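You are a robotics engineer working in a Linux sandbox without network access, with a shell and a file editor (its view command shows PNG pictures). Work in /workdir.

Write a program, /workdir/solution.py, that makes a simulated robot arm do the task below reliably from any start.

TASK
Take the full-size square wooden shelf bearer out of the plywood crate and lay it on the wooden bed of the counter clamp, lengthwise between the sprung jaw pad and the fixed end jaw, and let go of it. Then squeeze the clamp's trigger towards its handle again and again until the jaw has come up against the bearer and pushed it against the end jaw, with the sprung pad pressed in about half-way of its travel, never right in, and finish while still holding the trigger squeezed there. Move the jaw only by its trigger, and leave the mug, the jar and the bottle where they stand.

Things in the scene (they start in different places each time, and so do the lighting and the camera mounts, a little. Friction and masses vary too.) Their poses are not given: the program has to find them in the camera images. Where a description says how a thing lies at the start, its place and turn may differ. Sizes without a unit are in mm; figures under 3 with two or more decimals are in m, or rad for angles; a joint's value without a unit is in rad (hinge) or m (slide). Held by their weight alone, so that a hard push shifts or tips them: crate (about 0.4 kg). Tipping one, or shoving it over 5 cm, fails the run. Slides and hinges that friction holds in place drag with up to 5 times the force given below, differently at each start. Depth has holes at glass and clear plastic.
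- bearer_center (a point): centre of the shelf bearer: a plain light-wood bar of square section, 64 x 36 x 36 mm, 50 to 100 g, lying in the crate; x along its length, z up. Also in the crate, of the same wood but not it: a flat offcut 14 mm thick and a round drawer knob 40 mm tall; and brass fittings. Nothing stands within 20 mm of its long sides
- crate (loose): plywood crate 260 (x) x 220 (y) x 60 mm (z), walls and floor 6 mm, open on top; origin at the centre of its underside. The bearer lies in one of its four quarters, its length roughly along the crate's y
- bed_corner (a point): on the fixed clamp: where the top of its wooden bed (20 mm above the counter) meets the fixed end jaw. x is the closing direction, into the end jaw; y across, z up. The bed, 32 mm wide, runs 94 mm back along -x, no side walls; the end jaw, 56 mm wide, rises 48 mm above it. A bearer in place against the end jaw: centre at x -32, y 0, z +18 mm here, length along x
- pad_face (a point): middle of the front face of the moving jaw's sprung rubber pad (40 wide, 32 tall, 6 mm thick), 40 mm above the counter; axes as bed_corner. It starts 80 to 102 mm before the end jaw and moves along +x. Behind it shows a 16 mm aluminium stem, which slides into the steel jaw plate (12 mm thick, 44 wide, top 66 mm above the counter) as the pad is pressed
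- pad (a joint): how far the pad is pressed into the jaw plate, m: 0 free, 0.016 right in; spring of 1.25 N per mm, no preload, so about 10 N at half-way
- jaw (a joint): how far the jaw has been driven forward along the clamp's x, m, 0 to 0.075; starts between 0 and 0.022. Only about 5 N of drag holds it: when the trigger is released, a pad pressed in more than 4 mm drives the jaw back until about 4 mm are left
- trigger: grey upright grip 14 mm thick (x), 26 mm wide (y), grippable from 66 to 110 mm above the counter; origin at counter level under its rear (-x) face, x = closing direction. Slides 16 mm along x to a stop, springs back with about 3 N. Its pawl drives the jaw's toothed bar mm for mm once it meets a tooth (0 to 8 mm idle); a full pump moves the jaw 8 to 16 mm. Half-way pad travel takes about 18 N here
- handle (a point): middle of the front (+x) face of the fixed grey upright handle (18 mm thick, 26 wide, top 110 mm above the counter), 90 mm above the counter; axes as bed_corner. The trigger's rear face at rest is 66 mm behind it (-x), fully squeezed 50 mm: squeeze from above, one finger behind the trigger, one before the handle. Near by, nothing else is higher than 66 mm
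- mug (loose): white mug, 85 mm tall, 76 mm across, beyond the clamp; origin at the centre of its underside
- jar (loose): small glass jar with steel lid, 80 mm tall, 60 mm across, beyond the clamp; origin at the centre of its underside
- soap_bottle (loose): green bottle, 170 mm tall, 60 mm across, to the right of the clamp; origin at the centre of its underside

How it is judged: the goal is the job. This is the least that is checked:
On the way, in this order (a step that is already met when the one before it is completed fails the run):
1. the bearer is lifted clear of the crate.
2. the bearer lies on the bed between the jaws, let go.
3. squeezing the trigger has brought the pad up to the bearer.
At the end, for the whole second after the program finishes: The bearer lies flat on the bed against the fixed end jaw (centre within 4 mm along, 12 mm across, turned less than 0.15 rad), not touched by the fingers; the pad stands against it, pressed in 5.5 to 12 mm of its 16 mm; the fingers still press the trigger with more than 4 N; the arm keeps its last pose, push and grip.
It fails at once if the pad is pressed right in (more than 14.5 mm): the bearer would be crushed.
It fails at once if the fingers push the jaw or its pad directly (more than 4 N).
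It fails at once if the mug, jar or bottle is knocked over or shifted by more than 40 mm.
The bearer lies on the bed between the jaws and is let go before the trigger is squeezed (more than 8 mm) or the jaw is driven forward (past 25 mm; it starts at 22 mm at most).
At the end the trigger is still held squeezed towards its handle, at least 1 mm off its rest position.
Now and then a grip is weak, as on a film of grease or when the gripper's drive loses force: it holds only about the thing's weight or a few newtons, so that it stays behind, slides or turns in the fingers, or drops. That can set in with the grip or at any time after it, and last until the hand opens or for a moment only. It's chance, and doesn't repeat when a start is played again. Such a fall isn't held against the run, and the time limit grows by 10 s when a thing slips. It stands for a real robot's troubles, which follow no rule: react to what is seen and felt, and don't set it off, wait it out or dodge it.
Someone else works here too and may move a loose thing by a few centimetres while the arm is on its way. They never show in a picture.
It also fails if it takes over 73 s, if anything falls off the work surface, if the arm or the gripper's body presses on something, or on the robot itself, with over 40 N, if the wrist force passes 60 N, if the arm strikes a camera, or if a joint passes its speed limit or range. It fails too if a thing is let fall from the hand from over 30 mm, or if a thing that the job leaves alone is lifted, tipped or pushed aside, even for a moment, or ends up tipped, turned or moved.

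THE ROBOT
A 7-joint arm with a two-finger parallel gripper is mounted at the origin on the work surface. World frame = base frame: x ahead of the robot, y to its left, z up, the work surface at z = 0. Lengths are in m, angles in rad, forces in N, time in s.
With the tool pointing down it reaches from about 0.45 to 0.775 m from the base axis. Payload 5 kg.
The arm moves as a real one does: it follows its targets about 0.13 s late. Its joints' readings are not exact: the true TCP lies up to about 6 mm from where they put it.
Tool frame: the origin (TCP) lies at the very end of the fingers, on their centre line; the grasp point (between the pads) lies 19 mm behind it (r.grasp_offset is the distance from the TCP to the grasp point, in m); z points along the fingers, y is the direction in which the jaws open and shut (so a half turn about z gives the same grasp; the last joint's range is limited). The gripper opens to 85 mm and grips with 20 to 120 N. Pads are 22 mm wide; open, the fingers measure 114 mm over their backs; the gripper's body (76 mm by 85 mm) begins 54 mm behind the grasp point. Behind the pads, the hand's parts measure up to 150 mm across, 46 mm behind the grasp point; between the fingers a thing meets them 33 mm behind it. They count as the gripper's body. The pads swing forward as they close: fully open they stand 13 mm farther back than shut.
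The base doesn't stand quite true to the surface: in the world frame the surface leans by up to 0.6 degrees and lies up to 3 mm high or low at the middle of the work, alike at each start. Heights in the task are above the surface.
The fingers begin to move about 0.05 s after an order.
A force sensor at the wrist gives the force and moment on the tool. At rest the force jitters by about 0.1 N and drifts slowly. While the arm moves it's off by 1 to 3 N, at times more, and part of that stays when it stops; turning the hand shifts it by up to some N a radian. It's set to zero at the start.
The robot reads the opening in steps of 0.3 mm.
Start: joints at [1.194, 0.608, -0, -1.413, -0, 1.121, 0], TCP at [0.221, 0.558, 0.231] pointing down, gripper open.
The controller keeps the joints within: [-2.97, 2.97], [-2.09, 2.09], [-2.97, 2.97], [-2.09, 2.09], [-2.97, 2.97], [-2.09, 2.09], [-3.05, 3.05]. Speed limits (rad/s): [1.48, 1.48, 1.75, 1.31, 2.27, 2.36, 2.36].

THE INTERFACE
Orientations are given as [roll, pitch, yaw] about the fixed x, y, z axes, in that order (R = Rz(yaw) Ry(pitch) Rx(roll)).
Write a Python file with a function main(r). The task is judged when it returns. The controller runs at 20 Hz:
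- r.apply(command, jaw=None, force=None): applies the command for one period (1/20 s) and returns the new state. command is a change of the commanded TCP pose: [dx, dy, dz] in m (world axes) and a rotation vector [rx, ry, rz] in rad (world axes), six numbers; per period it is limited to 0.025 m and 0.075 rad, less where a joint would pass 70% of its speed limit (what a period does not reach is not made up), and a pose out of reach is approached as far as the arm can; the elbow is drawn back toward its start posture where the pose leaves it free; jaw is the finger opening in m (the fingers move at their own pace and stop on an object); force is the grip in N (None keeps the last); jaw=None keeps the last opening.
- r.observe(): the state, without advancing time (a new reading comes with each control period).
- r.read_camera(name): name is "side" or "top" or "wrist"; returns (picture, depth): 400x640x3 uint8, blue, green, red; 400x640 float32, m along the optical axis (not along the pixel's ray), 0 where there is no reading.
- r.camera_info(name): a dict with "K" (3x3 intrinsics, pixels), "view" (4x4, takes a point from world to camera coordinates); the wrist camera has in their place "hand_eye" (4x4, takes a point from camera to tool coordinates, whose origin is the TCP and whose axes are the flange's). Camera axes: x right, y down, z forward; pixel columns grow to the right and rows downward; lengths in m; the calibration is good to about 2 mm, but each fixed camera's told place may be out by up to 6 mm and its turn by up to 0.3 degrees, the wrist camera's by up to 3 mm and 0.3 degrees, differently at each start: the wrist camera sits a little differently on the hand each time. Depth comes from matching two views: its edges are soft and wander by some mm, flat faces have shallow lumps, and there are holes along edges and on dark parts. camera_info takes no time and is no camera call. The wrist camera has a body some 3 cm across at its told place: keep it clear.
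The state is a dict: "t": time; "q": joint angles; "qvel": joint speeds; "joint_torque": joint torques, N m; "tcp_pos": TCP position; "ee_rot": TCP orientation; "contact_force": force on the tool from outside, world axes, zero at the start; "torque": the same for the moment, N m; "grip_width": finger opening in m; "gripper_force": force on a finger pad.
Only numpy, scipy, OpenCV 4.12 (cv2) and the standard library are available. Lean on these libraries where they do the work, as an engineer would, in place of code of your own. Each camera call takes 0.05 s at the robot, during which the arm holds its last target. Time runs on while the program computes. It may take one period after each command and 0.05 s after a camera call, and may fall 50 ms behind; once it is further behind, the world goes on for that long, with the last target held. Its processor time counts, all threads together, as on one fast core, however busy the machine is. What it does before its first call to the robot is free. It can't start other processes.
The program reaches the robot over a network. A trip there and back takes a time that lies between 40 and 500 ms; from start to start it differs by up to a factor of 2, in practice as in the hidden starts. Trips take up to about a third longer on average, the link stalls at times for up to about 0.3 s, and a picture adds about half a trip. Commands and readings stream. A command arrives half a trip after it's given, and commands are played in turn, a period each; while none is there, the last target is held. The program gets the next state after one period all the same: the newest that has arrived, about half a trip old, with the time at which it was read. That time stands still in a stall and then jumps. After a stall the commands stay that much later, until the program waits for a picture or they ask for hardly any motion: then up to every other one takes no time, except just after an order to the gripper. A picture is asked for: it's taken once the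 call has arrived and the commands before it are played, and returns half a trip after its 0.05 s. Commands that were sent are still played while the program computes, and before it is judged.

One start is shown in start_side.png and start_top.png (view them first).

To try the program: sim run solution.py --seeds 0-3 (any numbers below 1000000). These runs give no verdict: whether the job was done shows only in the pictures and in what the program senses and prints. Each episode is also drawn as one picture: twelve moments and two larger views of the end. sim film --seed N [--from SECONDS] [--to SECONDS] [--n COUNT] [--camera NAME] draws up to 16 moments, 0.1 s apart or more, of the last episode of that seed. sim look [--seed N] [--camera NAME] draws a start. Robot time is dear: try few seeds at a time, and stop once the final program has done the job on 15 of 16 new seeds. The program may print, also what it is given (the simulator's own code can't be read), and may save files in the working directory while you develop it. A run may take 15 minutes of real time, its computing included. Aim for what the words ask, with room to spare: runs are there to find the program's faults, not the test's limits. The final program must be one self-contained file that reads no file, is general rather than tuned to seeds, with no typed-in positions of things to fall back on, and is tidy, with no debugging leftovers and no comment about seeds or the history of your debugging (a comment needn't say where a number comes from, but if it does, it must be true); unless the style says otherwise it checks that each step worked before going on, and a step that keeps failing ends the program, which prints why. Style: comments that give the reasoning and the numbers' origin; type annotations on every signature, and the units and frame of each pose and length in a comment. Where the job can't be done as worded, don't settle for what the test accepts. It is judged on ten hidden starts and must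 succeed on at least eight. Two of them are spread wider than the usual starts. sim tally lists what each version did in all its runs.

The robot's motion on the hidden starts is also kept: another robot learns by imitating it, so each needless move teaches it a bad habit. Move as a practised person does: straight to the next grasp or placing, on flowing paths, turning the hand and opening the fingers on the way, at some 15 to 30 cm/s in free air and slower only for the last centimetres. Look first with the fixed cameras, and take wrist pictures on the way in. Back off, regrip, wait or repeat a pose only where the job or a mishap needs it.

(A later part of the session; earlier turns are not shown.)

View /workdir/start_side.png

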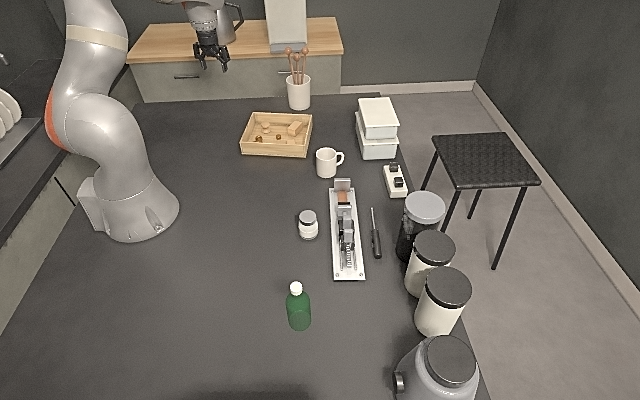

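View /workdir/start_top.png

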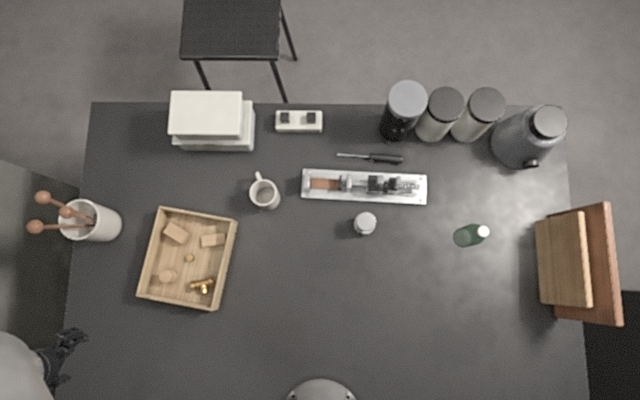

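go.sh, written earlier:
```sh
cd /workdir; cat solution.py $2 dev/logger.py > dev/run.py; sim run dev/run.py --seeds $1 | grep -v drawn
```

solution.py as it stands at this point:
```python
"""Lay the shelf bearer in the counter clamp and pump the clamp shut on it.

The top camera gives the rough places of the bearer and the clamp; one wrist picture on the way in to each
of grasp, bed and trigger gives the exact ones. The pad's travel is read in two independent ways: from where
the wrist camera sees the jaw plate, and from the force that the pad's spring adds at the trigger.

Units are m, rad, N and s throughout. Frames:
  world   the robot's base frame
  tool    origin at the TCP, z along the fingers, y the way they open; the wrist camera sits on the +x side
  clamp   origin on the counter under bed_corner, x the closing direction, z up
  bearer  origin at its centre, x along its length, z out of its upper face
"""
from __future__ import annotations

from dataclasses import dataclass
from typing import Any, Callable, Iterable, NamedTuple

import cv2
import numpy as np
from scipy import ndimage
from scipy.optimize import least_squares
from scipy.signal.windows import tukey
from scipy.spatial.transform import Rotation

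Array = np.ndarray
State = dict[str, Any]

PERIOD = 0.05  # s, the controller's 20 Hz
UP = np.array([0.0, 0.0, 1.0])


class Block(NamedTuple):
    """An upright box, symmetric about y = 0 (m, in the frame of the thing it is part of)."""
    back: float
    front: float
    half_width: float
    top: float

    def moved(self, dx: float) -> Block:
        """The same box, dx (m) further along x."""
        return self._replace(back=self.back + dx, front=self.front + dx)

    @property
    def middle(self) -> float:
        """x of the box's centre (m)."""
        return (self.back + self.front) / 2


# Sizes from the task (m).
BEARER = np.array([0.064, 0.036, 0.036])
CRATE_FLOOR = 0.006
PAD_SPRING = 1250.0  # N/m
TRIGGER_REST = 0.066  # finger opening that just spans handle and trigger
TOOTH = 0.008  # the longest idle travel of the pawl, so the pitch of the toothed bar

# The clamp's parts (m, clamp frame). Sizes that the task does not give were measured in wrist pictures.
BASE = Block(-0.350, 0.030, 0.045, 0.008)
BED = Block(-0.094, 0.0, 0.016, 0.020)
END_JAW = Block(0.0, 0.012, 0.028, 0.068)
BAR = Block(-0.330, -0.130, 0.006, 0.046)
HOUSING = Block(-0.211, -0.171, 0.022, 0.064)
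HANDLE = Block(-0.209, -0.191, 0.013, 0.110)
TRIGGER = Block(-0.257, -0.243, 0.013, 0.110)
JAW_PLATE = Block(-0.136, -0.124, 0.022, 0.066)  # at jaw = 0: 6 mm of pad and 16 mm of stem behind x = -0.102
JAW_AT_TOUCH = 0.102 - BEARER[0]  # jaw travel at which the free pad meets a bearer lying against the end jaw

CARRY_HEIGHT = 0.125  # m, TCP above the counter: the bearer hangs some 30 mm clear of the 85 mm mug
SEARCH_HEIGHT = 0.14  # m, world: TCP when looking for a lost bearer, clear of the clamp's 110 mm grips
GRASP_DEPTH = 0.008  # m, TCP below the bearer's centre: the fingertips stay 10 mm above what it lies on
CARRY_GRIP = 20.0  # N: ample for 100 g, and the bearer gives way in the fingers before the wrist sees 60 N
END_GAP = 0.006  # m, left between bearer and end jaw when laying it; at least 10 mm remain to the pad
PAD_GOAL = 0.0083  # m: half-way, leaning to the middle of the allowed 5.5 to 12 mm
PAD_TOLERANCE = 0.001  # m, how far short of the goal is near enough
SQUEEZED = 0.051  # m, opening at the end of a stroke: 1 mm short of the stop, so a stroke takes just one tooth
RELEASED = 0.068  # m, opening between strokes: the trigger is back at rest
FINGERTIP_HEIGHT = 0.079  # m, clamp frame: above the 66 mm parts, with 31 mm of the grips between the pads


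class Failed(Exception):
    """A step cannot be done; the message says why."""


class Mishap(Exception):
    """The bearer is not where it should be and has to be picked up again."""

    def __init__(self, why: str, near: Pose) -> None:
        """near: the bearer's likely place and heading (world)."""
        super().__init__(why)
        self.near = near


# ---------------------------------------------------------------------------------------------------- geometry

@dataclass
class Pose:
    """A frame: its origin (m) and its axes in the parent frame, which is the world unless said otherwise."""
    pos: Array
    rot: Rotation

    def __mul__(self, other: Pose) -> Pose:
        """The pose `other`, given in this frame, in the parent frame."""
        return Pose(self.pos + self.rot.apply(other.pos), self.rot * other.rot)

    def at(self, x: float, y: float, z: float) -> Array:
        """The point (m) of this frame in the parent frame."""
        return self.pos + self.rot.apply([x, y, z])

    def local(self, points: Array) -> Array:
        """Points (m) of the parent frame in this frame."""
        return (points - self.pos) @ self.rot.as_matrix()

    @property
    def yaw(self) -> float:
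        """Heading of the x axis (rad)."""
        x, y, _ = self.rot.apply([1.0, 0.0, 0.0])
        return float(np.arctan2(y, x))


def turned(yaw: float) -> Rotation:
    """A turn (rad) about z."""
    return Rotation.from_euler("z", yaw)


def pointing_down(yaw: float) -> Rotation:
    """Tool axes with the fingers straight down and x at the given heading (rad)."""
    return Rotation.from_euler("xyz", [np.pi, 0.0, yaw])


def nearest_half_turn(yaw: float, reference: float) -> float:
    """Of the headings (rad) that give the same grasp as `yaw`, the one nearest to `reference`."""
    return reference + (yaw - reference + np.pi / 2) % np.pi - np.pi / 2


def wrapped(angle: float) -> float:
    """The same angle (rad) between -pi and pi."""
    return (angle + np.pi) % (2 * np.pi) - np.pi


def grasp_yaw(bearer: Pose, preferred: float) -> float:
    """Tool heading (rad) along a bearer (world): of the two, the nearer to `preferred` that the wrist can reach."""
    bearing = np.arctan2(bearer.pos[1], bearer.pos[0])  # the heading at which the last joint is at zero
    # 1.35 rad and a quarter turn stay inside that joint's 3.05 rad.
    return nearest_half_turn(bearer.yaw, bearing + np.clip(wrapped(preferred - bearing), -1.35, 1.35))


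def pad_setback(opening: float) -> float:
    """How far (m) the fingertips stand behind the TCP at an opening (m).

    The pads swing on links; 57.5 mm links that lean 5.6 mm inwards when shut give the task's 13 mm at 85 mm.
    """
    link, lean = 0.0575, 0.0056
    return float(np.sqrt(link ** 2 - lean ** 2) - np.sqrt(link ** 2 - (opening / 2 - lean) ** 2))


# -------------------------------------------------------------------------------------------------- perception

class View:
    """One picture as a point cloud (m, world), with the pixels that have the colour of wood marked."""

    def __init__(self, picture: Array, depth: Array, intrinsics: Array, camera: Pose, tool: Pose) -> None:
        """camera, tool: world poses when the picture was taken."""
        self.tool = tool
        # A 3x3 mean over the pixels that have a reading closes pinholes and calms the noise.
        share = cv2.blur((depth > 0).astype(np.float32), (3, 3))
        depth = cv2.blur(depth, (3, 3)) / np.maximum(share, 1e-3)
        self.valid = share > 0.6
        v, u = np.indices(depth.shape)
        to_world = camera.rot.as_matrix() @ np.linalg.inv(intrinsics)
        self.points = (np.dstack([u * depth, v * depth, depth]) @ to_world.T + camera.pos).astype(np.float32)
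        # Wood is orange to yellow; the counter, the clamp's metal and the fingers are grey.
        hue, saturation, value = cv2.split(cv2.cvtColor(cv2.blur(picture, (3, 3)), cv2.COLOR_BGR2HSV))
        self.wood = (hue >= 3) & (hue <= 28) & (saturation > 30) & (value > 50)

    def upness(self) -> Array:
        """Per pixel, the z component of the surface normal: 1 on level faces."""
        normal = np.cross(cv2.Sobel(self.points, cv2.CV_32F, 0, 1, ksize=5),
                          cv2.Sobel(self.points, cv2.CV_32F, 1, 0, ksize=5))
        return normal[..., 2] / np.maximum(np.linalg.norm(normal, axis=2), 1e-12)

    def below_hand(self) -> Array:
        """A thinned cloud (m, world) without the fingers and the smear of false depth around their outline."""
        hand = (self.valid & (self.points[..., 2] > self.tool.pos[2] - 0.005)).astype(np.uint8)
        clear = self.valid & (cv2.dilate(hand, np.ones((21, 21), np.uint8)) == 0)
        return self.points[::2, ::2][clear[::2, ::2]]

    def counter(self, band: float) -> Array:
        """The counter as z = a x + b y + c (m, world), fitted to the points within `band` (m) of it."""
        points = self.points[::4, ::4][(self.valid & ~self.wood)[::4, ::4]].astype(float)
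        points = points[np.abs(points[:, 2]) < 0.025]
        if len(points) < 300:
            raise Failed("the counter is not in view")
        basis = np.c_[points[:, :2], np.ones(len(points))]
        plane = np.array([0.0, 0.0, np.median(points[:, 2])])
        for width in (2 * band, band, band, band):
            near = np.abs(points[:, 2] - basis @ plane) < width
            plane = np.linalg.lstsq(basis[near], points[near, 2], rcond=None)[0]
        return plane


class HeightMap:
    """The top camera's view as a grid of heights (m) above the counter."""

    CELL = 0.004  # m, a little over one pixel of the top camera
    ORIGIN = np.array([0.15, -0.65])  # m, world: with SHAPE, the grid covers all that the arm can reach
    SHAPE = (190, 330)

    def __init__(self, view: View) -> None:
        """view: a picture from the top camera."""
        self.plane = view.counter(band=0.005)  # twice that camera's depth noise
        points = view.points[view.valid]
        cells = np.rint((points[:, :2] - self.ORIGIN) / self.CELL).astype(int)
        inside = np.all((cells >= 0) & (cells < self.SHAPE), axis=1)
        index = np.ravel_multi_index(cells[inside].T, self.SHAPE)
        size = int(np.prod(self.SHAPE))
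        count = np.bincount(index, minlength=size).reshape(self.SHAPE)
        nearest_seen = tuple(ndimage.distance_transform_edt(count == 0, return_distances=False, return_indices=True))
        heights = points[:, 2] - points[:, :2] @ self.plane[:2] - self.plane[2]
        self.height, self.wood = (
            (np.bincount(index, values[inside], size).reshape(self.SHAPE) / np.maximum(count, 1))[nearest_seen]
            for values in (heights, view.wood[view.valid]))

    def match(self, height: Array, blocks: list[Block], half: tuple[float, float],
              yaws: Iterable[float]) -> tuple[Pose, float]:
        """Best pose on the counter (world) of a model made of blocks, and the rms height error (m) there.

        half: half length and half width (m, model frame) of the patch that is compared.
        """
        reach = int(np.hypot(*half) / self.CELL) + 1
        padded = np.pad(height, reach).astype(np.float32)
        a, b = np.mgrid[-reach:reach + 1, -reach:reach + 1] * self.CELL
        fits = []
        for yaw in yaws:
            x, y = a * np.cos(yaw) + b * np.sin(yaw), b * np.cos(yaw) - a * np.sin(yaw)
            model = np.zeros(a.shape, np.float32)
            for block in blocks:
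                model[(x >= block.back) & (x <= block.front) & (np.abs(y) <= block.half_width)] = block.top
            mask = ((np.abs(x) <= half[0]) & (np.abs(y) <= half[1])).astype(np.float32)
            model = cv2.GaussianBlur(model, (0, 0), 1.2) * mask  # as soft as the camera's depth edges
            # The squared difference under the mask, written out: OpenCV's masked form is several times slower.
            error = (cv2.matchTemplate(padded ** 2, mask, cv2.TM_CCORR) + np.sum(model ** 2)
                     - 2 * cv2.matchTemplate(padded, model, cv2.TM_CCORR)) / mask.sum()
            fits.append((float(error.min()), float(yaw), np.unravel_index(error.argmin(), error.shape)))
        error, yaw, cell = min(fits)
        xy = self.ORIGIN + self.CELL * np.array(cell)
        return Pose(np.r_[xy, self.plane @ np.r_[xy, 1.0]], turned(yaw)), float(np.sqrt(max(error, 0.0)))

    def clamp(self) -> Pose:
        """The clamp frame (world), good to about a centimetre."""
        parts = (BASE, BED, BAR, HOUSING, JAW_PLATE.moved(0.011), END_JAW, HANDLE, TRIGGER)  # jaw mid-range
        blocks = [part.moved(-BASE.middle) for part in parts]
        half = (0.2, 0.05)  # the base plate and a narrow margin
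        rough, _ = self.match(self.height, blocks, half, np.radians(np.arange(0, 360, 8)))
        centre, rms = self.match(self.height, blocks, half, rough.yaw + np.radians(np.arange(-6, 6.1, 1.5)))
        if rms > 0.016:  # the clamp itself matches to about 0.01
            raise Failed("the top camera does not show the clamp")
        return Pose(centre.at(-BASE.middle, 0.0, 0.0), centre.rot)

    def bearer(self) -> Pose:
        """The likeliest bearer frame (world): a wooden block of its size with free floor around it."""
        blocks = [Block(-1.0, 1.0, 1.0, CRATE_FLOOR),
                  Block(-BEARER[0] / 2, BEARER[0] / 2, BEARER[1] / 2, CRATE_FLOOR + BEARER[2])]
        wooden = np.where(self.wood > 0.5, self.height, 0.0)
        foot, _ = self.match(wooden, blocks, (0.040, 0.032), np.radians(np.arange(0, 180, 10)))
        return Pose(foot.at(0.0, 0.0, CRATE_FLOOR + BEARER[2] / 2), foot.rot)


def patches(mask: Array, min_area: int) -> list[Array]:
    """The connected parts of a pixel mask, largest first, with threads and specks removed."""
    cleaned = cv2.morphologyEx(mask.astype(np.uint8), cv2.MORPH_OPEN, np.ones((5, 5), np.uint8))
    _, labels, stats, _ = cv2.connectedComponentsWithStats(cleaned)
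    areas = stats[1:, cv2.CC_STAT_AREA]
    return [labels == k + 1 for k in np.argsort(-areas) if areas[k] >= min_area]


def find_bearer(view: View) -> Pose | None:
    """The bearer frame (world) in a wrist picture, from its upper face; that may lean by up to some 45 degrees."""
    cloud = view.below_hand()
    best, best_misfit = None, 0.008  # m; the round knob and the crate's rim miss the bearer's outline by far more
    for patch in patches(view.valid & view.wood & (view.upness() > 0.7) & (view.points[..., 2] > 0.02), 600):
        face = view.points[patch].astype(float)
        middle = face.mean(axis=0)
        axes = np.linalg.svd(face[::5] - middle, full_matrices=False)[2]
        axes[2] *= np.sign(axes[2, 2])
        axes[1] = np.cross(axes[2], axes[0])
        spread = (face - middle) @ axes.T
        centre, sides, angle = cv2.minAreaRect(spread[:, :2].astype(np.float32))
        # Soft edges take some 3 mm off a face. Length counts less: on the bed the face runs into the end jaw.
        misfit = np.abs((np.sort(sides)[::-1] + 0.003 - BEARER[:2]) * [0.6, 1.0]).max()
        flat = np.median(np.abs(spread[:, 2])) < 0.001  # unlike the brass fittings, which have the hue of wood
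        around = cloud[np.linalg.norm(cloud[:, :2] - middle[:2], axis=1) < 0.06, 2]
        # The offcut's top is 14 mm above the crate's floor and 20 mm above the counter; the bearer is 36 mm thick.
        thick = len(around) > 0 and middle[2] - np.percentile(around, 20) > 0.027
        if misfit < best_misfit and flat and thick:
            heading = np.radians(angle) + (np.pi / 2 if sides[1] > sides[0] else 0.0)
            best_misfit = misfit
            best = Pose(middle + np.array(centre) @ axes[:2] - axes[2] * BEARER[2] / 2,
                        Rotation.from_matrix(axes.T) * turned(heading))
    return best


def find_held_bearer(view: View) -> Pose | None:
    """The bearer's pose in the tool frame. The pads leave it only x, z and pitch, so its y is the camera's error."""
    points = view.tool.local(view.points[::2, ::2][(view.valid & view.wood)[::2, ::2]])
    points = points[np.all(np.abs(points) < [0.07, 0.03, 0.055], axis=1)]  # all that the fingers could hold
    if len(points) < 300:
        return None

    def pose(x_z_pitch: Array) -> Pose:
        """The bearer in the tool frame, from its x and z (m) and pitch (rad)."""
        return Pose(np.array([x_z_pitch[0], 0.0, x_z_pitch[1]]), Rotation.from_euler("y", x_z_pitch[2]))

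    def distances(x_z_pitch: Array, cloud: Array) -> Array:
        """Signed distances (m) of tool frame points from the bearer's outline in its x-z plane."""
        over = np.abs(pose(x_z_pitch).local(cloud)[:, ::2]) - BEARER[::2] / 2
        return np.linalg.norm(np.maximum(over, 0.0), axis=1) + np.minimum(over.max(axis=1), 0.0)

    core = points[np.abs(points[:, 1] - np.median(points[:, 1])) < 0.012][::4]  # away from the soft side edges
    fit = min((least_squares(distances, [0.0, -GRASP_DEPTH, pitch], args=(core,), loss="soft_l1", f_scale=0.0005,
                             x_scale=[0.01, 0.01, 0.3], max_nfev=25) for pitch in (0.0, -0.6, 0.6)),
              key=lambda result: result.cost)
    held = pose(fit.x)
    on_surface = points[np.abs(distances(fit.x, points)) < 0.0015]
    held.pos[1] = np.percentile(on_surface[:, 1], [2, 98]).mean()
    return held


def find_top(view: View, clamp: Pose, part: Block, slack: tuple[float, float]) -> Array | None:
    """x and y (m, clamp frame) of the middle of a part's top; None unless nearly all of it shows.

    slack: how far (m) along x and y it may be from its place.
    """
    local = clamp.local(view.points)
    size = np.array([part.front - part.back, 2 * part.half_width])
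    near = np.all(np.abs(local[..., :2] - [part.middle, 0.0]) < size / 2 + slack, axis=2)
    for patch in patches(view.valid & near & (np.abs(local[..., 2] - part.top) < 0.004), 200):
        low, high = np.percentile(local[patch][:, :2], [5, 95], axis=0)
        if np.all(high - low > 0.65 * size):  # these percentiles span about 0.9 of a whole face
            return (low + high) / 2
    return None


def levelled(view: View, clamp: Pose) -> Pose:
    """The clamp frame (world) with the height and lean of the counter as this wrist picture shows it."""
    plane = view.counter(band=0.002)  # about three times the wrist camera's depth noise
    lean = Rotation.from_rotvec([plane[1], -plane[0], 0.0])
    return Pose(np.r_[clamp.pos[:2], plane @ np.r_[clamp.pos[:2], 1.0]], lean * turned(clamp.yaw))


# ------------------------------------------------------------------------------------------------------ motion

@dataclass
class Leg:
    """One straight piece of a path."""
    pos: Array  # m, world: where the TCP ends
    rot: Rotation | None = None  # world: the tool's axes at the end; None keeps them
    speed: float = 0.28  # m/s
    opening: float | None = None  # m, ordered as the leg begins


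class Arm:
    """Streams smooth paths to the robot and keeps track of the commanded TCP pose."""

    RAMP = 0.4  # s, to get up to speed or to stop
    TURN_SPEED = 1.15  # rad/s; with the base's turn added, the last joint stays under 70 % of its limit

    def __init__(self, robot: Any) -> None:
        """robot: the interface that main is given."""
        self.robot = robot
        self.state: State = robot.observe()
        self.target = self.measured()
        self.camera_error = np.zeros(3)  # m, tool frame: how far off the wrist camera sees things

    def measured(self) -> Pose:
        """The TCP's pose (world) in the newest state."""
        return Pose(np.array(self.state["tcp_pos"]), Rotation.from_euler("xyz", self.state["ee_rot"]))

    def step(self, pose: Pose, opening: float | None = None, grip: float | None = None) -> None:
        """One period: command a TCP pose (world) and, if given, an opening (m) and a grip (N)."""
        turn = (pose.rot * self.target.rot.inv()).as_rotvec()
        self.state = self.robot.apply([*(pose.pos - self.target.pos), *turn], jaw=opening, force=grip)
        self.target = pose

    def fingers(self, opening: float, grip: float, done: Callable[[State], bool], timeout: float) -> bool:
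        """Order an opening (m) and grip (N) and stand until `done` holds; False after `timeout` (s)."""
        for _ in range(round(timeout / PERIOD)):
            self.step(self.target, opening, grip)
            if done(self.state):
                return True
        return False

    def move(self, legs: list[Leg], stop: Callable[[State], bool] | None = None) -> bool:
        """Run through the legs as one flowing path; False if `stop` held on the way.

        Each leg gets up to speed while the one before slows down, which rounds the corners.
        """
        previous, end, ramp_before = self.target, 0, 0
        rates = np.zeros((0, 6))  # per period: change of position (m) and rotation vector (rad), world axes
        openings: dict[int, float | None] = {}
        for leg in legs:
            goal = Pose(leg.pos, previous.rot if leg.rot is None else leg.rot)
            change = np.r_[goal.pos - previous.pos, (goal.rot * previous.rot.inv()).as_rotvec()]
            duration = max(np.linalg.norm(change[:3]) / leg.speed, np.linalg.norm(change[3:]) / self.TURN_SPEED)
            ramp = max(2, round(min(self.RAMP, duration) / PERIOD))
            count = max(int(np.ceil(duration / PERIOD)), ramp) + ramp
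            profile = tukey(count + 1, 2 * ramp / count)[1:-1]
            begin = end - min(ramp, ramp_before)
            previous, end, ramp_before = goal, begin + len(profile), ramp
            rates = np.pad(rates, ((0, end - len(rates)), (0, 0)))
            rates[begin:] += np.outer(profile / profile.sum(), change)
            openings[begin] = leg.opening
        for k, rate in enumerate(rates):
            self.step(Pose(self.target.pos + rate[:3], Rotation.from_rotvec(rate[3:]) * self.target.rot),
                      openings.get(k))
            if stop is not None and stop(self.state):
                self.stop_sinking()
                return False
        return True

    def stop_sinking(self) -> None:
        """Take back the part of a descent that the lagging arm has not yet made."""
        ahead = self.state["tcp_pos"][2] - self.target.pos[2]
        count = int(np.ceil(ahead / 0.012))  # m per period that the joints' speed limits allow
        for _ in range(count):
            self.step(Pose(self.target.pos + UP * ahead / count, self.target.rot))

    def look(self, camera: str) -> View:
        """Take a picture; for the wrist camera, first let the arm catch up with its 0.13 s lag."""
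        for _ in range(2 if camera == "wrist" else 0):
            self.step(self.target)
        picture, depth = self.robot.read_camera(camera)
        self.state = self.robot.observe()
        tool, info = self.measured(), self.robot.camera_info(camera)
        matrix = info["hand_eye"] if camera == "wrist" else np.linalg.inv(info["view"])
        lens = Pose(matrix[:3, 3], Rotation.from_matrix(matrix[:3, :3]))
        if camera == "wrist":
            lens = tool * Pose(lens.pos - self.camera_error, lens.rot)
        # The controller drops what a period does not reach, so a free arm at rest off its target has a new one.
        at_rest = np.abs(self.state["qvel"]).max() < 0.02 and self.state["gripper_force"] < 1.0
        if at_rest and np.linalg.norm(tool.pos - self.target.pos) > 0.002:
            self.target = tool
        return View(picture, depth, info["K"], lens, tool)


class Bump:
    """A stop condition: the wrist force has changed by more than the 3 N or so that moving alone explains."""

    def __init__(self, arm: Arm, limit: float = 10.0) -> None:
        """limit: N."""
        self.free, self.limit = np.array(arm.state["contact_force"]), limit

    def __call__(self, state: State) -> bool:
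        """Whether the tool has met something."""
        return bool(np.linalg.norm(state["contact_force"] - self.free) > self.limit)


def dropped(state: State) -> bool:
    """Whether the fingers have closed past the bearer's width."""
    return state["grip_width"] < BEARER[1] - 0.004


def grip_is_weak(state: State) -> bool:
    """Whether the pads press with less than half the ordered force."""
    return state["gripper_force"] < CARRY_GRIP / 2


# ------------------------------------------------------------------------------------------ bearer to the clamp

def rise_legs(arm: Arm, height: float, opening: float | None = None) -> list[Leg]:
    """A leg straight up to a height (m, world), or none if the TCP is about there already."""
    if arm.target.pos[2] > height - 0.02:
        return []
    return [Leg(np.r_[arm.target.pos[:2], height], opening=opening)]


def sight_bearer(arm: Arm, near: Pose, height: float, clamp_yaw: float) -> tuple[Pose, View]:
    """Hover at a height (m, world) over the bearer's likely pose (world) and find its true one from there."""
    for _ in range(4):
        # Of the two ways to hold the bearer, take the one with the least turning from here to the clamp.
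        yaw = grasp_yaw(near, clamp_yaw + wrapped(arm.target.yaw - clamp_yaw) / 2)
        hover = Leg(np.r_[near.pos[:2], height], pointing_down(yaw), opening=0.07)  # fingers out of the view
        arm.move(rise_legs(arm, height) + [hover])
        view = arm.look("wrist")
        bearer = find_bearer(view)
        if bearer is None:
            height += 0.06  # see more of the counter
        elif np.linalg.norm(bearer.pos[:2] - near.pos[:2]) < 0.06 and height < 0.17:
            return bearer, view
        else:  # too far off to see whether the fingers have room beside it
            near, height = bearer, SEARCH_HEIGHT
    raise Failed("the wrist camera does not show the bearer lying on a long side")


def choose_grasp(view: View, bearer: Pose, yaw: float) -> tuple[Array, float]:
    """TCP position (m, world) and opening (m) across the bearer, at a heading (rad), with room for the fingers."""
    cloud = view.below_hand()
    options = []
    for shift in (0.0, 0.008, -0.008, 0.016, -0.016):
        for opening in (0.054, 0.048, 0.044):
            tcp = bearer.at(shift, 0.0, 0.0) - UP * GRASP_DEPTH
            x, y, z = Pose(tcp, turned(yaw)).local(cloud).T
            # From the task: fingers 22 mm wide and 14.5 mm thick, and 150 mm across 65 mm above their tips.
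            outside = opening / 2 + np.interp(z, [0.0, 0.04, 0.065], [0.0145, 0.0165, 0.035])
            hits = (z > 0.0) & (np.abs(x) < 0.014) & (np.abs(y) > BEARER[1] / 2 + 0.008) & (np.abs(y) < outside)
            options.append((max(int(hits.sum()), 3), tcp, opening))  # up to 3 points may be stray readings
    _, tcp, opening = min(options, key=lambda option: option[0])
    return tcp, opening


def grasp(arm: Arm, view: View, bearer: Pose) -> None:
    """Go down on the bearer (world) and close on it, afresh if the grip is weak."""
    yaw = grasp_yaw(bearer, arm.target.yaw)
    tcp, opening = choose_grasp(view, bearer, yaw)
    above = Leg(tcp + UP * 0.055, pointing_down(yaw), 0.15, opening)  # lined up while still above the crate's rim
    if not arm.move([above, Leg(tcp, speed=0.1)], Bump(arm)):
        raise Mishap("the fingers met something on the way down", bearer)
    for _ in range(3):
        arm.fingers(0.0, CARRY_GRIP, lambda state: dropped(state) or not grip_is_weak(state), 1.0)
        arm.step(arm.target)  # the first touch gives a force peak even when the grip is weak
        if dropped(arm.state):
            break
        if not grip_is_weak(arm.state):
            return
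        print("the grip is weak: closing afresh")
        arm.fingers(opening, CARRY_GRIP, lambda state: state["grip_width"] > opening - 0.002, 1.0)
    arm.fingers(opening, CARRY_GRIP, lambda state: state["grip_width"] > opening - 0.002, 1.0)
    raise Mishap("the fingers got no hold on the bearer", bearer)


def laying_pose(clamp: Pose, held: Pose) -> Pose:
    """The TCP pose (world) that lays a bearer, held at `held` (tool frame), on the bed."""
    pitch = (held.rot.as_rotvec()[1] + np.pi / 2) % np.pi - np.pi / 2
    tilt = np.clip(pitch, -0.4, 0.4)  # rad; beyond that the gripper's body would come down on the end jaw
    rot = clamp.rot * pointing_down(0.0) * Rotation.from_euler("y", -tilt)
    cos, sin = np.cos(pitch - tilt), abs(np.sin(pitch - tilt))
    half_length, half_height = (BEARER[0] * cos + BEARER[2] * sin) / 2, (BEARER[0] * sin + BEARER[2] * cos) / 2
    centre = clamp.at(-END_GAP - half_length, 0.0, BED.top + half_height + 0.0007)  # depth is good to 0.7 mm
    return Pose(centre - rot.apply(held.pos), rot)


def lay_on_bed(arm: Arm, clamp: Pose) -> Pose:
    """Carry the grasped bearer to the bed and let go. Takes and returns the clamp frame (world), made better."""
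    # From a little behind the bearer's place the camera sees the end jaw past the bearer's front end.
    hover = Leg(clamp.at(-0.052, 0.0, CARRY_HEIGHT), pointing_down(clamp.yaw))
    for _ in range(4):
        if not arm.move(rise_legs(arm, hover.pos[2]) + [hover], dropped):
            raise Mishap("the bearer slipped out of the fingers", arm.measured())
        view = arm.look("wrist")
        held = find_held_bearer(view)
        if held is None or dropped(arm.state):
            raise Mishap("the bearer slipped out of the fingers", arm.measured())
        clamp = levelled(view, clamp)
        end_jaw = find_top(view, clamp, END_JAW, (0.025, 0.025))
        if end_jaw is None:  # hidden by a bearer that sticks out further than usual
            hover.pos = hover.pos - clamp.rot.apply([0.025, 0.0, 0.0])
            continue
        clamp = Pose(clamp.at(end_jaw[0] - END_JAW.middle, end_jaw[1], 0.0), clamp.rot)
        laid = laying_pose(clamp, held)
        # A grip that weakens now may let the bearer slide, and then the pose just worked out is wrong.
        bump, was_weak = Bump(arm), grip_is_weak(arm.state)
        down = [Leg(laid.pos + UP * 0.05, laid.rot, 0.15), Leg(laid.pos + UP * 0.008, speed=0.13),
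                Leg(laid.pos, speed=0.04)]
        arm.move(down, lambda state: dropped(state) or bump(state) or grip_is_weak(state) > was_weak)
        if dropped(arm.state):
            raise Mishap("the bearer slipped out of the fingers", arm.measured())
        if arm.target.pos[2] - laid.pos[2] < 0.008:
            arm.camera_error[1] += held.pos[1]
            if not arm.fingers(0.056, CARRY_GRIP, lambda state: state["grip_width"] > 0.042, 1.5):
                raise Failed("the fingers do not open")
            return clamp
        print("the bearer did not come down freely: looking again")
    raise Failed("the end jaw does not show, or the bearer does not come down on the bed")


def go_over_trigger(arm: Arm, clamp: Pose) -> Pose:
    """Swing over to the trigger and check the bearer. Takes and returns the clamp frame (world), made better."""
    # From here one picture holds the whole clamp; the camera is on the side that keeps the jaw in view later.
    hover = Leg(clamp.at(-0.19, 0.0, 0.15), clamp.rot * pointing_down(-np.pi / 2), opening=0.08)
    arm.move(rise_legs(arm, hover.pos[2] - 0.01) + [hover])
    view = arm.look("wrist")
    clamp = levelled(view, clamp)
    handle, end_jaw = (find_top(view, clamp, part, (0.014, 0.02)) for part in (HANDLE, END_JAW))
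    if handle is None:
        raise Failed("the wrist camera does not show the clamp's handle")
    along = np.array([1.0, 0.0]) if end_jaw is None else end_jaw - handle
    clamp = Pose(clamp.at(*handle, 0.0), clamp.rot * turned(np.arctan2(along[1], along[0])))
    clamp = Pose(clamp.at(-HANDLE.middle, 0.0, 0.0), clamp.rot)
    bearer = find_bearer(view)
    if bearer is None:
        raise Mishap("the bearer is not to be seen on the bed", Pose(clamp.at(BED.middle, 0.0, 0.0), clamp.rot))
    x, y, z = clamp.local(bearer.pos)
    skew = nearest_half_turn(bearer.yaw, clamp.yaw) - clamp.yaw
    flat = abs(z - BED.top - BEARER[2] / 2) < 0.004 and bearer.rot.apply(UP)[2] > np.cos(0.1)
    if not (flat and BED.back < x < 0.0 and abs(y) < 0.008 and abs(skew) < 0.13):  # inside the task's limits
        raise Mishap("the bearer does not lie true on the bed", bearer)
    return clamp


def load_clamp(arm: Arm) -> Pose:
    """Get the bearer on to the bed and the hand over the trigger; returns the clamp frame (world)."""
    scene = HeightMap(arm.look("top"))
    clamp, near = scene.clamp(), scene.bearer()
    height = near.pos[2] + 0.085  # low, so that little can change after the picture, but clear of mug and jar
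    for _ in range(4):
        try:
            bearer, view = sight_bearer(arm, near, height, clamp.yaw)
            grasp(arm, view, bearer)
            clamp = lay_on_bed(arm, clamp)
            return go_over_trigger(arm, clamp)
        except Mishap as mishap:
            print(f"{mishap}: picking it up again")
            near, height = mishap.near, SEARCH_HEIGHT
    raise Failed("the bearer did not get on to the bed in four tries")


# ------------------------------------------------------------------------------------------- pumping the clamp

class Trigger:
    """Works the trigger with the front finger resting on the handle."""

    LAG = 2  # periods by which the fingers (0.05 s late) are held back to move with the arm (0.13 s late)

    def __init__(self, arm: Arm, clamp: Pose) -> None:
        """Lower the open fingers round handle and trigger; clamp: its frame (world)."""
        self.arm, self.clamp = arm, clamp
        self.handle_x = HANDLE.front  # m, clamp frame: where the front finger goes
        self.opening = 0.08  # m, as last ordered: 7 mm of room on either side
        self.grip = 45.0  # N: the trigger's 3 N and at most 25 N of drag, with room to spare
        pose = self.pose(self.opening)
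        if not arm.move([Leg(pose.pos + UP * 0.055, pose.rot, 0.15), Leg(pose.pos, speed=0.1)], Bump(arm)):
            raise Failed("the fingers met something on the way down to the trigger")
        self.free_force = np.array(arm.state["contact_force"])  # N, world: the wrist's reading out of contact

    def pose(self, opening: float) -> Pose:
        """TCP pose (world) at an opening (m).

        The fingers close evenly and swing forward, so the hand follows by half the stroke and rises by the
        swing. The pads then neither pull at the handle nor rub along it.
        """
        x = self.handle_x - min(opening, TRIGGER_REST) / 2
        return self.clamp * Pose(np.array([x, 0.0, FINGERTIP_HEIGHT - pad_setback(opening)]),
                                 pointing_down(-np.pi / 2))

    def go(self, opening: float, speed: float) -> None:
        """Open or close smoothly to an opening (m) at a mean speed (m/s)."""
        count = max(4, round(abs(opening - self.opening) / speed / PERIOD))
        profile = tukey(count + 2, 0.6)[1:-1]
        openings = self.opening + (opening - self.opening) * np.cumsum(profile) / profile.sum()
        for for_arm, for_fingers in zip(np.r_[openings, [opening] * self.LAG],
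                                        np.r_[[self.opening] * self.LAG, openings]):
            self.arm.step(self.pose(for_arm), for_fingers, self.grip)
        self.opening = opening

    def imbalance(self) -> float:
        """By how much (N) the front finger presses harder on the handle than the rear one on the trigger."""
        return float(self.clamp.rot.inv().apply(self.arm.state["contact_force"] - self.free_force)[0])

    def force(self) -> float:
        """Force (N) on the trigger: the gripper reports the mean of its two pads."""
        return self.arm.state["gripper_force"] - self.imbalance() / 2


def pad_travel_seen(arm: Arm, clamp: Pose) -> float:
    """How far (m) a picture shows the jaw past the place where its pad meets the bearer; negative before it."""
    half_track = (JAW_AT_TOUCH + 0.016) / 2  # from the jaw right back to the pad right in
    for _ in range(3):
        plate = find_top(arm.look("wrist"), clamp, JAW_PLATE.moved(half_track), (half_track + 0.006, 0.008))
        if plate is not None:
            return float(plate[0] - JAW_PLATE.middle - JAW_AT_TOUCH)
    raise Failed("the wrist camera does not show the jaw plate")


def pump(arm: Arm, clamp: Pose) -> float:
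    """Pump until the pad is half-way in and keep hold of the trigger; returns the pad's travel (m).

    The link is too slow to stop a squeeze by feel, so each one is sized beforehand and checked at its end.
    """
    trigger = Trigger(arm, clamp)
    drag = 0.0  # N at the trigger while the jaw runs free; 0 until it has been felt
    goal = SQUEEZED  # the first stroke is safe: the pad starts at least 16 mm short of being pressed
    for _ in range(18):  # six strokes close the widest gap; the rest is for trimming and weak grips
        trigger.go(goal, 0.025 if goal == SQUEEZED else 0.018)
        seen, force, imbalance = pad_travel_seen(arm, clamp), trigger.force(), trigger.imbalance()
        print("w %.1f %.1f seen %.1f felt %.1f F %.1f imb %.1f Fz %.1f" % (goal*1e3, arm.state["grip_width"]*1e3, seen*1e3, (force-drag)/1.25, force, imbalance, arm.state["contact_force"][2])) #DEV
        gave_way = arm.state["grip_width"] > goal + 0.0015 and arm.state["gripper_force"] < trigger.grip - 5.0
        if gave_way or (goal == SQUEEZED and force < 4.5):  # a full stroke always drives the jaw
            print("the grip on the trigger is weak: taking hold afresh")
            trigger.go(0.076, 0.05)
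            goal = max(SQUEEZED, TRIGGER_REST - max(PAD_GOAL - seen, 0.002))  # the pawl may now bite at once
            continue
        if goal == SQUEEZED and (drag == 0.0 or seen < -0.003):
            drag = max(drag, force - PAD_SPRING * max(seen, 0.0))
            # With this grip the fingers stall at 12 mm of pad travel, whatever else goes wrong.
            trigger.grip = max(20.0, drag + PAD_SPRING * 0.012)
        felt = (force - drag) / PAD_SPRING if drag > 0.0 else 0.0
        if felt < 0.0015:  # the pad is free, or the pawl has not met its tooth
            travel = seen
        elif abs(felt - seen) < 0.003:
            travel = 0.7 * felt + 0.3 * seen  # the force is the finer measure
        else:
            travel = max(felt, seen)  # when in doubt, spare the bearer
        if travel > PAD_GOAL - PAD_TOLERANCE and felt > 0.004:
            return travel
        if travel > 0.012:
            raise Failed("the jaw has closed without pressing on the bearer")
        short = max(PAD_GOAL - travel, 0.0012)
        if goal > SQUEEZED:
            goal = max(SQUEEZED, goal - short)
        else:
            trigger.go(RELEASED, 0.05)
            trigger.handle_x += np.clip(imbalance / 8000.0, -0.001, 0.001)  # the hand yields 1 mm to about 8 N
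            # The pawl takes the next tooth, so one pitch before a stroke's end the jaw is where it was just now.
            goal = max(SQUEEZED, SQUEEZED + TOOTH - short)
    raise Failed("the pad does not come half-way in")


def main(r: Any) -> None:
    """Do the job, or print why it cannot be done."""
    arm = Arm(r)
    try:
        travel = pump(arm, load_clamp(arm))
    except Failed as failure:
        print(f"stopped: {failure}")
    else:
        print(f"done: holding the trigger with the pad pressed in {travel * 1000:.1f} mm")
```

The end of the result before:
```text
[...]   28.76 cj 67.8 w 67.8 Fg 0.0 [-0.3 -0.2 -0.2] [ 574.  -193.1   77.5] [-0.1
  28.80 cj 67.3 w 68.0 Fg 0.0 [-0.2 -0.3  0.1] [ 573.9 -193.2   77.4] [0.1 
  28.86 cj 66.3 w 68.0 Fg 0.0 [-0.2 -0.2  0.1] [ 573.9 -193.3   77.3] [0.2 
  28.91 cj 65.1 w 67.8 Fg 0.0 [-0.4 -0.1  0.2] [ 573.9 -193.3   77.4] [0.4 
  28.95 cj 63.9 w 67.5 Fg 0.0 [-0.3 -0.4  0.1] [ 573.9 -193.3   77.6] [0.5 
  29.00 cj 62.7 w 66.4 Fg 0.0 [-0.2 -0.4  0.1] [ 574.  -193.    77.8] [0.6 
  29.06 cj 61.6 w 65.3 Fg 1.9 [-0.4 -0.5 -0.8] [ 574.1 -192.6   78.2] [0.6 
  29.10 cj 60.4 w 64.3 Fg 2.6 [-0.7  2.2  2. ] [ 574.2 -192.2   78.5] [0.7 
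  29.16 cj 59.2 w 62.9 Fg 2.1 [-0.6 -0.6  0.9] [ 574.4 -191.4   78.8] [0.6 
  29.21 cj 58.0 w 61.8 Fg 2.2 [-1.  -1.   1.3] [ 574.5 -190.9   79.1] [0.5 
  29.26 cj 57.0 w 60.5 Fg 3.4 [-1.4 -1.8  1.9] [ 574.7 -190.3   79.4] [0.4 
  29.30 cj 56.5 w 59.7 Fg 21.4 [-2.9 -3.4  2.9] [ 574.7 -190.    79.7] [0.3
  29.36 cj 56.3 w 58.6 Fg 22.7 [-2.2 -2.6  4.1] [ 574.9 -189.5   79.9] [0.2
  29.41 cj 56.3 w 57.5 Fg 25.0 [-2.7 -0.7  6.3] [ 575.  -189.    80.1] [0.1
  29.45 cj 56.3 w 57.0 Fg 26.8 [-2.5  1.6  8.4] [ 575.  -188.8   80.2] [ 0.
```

```bash
cd /workdir; python3 - <<'E'
s=open('solution.py').read()
a=s.index("        for for_arm, for_fingers");b=s.index("        self.opening = opening\n\n    def imb")
s=s[:a]+'''        lag = self.LAG if opening < self.opening else 0  # on release the fingers lead, which unloads the pads
        for for_arm, for_fingers in zip(np.r_[openings, [opening] * lag], np.r_[[self.opening] * lag, openings]):
            self.arm.step(self.pose(for_arm), for_fingers, self.grip)
'''+s[b:]
open('solution.py','w').write(s)
E
bash dev/go.sh 0-7
```

```text
seed 0: ran (16.5 s, 0.25 s of it while the program computed)
  peaks (forces smoothed over 0.04 s; joint_speed as a share of its limit): {'wrist_N': 16.15, 'joint_speed': 0.55}
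  printed:
    w 51.0 51.3 seen -7.4 felt 12.3 F 15.4 imb -12.0 Fz 6.7
    w 51.0 51.3 seen 0.4 felt 0.1 F 15.6 imb 1.0 Fz 11.9
    w 51.1 51.6 seen 8.3 felt 7.1 F 24.3 imb -2.7 Fz 6.9
    done: holding the trigger with the pad pressed in 7.5 mm
    log 9145 t 15.1583
seed 1: ran (19.65 s, 0.17 s of it while the program computed)
  peaks (forces smoothed over 0.04 s; joint_speed as a share of its limit): {'wrist_N': 12.26, 'joint_speed': 0.38}
  printed:
    w 51.0 51.3 seen -24.0 felt 12.3 F 15.4 imb -5.4 Fz 2.5
    w 51.0 51.3 seen -15.9 felt -0.0 F 15.4 imb 1.4 Fz 7.2
    w 51.0 51.3 seen -8.0 felt 0.1 F 15.5 imb -0.8 Fz 5.9
    w 51.0 51.3 seen -0.1 felt 0.1 F 15.6 imb 0.3 Fz 6.3
    w 51.0 51.6 seen 7.5 felt 7.3 F 24.6 imb -1.4 Fz 6.6
    done: holding the trigger with the pad pressed in 7.3 mm
    log 5162 t 18.3083
seed 2: ran (19.65 s, 0.17 s of it while the program computed)
  peaks (forces smoothed over 0.04 s; joint_speed as a share of its limit): {'wrist_N': 11.49, 'joint_speed': 0.6}
  printed:
    w 51.0 51.3 seen -16.4 felt 12.1 F 15.1 imb -3.3 Fz 6.0
    w 51.0 51.3 seen -8.2 felt -0.0 F 15.1 imb 0.0 Fz 6.7
    w 51.0 51.3 seen -0.3 felt 0.1 F 15.3 imb -0.3 Fz 7.1
    w 51.0 51.6 seen 7.1 felt 7.4 F 24.3 imb -1.9 Fz 6.8
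    w 57.8 58.3 seen 8.0 felt 8.0 F 25.1 imb 0.6 Fz 5.3
    done: holding the trigger with the pad pressed in 8.0 mm
    log 1689 t 18.3167
seed 3: ran (20.29 s, 0.3 s of it while the program computed)
  peaks (forces smoothed over 0.04 s; joint_speed as a share of its limit): {'wrist_N': 11.78, 'joint_speed': 0.54}
  printed:
    w 51.0 51.3 seen -24.1 felt 8.9 F 11.2 imb -5.3 Fz 2.9
    w 51.0 51.3 seen -16.7 felt 0.0 F 11.2 imb 0.6 Fz 6.5
    w 51.0 51.3 seen -8.5 felt -0.0 F 11.2 imb -0.3 Fz 6.0
    w 51.0 51.3 seen -0.5 felt 0.1 F 11.3 imb 0.0 Fz 6.4
    w 51.0 51.3 seen 7.2 felt 7.5 F 20.5 imb -1.6 Fz 5.3
    done: holding the trigger with the pad pressed in 7.4 mm
    log 350 t 18.95
seed 4: ran (18.38 s, 0.18 s of it while the program computed)
  peaks (forces smoothed over 0.04 s; joint_speed as a share of its limit): {'wrist_N': 12.8, 'joint_speed': 0.48}
  printed:
    w 51.0 51.0 seen -15.7 felt 9.8 F 12.2 imb -7.8 Fz 2.3
    w 51.0 51.3 seen -8.0 felt -0.0 F 12.2 imb 1.0 Fz 6.7
    w 51.0 51.3 seen 0.1 felt 0.1 F 12.4 imb -0.6 Fz 6.3
    w 51.0 51.3 seen 7.5 felt 7.5 F 21.6 imb -1.4 Fz 5.9
    done: holding the trigger with the pad pressed in 7.5 mm
    log 4940 t 17.05
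seed 5: ran (21.09 s, 0.25 s of it while the program computed)
  peaks (forces smoothed over 0.04 s; joint_speed as a share of its limit): {'wrist_N': 13.06, 'joint_speed': 0.57}
  printed:
    w 51.0 51.3 seen -24.0 felt 12.4 F 15.5 imb -7.3 Fz 4.4
    w 51.0 51.3 seen -16.2 felt 0.0 F 15.6 imb 0.3 Fz 6.9
    w 51.0 51.3 seen -8.3 felt -0.2 F 15.4 imb 0.2 Fz 6.6
    w 51.0 51.3 seen -0.2 felt 0.2 F 15.9 imb -0.6 Fz 6.8
    w 51.0 51.6 seen 7.2 felt 7.2 F 24.6 imb -1.1 Fz 6.8
    w 57.8 58.3 seen 8.5 felt 8.1 F 25.7 imb -0.2 Fz 5.7
    done: holding the trigger with the pad pressed in 8.2 mm
    log 9478 t 19.7583
seed 6: ran (19.19 s, 0.25 s of it while the program computed)
  peaks (forces smoothed over 0.04 s; joint_speed as a share of its limit): {'wrist_N': 15.28, 'joint_speed': 0.47}
  printed:
    w 51.0 51.3 seen -8.4 felt 12.0 F 15.0 imb -7.0 Fz 5.1
    w 51.0 51.3 seen -0.5 felt 0.2 F 15.2 imb 1.6 Fz 11.7
    w 51.0 51.6 seen 7.2 felt 7.3 F 24.0 imb -1.8 Fz 8.4
    w 57.8 58.3 seen 8.3 felt 8.0 F 25.0 imb 0.7 Fz 9.0
    done: holding the trigger with the pad pressed in 8.1 mm
    log 2512 t 17.8417
seed 7: ran (19.7 s, 0.21 s of it while the program computed)
  peaks (forces smoothed over 0.04 s; joint_speed as a share of its limit): {'wrist_N': 15.05, 'joint_speed': 0.38}
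  printed:
    w 51.0 51.3 seen -24.1 felt 12.2 F 15.3 imb -4.2 Fz 5.0
    w 51.0 51.3 seen -16.1 felt 0.1 F 15.4 imb 0.5 Fz 8.0
    w 51.0 51.3 seen -8.2 felt -0.0 F 15.3 imb -0.2 Fz 7.8
    w 51.0 51.3 seen -0.1 felt 0.1 F 15.5 imb -0.0 Fz 8.0
    w 51.0 51.6 seen 7.7 felt 7.3 F 24.5 imb -1.6 Fz 7.4
    done: holding the trigger with the pad pressed in 7.4 mm
    log 3476 t 18.3667
8 run
```

View /workdir/pics/film_11_4.png

```bash
cd /workdir; ls pics | tail -12; python3 - <<'E'
s=open('solution.py').read()
def rep(a,b):
    global s
    assert s.count(a)==1,a
    s=s.replace(a,b)
rep("PAD_TOLERANCE = 0.001 ","PAD_TOLERANCE = 0.0015 ")
rep("SQUEEZED = 0.051  # m, opening at the end of a stroke: 1 mm short of the stop, so a stroke takes just one tooth","SQUEEZED = 0.0507  # m, opening at the end of a stroke: just short of the stop, so the next takes one tooth only")
rep("HANDLE.front  # m, clamp frame: where the front finger goes","HANDLE.front - 0.0007  # m, clamp frame: the front finger, leaning on the handle a little")
open('solution.py','w').write(s)
E
cat > dev/drop.py <<'E'


_m0=main
class _Drop:
    def __init__(s,r):
        s.r=r;s.n=0;s.j=None;s.when=int(np.random.default_rng().integers(LO,HI));print('drop at',s.when)
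    def __getattr__(s,a): return getattr(s.r,a)
    def apply(s,c,jaw=None,force=None):
        st=s.r.observe()
        if jaw is not None: s.j=jaw
        if s.n or (st['gripper_force']>10 and st['tcp_pos'][2]>.035): s.n+=1
        if s.when<=s.n<s.when+2: jaw=.039
        elif s.n==s.when+2: jaw=s.j
        return s.r.apply(c,jaw=jaw,force=force)
def main(r): _m0(_Drop(r))
E
sed 's/LO,HI/2,40/' dev/drop.py > dev/d1.py; bash dev/go.sh 10-17 dev/d1.py | grep -v '^    w '
```

```text
The path /workdir/pics/film_11_4.png does not exist. Please provide a valid path.
```

```text
film_20_0.png
film_20_1.png
film_20_2.png
film_20_3.png
film_20_4.png
film_20_5.png
film_20_6.png
film_20_7.png
film_6_0.png
film_6_1.png
film_8_0.png
film_8_1.png
seed 10: stopped at 9.07 s: the force at the wrist passed 60 N (9.07 s, 0.21 s of it while the program computed)
  peaks (forces smoothed over 0.04 s; joint_speed as a share of its limit): {'wrist_N': 84.04, 'joint_speed': 0.43}
  printed:
    drop at 29
    the bearer did not come down freely: looking again
    the bearer slipped out of the fingers: picking it up again
seed 11: ran (24.44 s, 0.33 s of it while the program computed)
  peaks (forces smoothed over 0.04 s; joint_speed as a share of its limit): {'wrist_N': 19.3, 'joint_speed': 0.37}
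  printed:
    drop at 7
    the bearer slipped out of the fingers: picking it up again
    done: holding the trigger with the pad pressed in 7.4 mm
    log 3599 t 23.1
seed 12: stopped at 7.03 s: the force at the wrist passed 60 N (7.03 s, 0.2 s of it while the program computed)
  peaks (forces smoothed over 0.04 s; joint_speed as a share of its limit): {'wrist_N': 73.55, 'joint_speed': 0.54}
  printed:
    drop at 33
seed 13: ran (24.74 s, 0.33 s of it while the program computed)
  peaks (forces smoothed over 0.04 s; joint_speed as a share of its limit): {'wrist_N': 11.98, 'joint_speed': 0.69}
  printed:
    drop at 29
    the bearer slipped out of the fingers: picking it up again
    done: holding the trigger with the pad pressed in 7.3 mm
    log 4896 t 23.4083
seed 14: ran (24.05 s, 0.19 s of it while the program computed)
  peaks (forces smoothed over 0.04 s; joint_speed as a share of its limit): {'wrist_N': 12.56, 'joint_speed': 0.59}
  printed:
    drop at 33
    the bearer slipped out of the fingers: picking it up again
    the bearer slipped out of the fingers: picking it up again
    done: holding the trigger with the pad pressed in 7.4 mm
    log 7517 t 22.7083
seed 15: ran (22.3 s, 0.19 s of it while the program computed)
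  peaks (forces smoothed over 0.04 s; joint_speed as a share of its limit): {'wrist_N': 10.14, 'joint_speed': 0.58}
  printed:
    drop at 26
    the bearer slipped out of the fingers: picking it up again
    done: holding the trigger with the pad pressed in 8.0 mm
    log 4196 t 20.9667
seed 16: ran (21.83 s, 0.38 s of it while the program computed)
  peaks (forces smoothed over 0.04 s; joint_speed as a share of its limit): {'wrist_N': 12.11, 'joint_speed': 0.39}
  printed:
    drop at 18
    the bearer slipped out of the fingers: picking it up again
    done: holding the trigger with the pad pressed in 7.3 mm
    log 5451 t 20.4417
seed 17: ran (23.11 s, 0.26 s of it while the program computed)
  peaks (forces smoothed over 0.04 s; joint_speed as a share of its limit): {'wrist_N': 9.76, 'joint_speed': 0.48}
  printed:
    drop at 20
    the bearer slipped out of the fingers: picking it up again
    done: holding the trigger with the pad pressed in 7.5 mm
    log 5534 t 21.775
8 run
```

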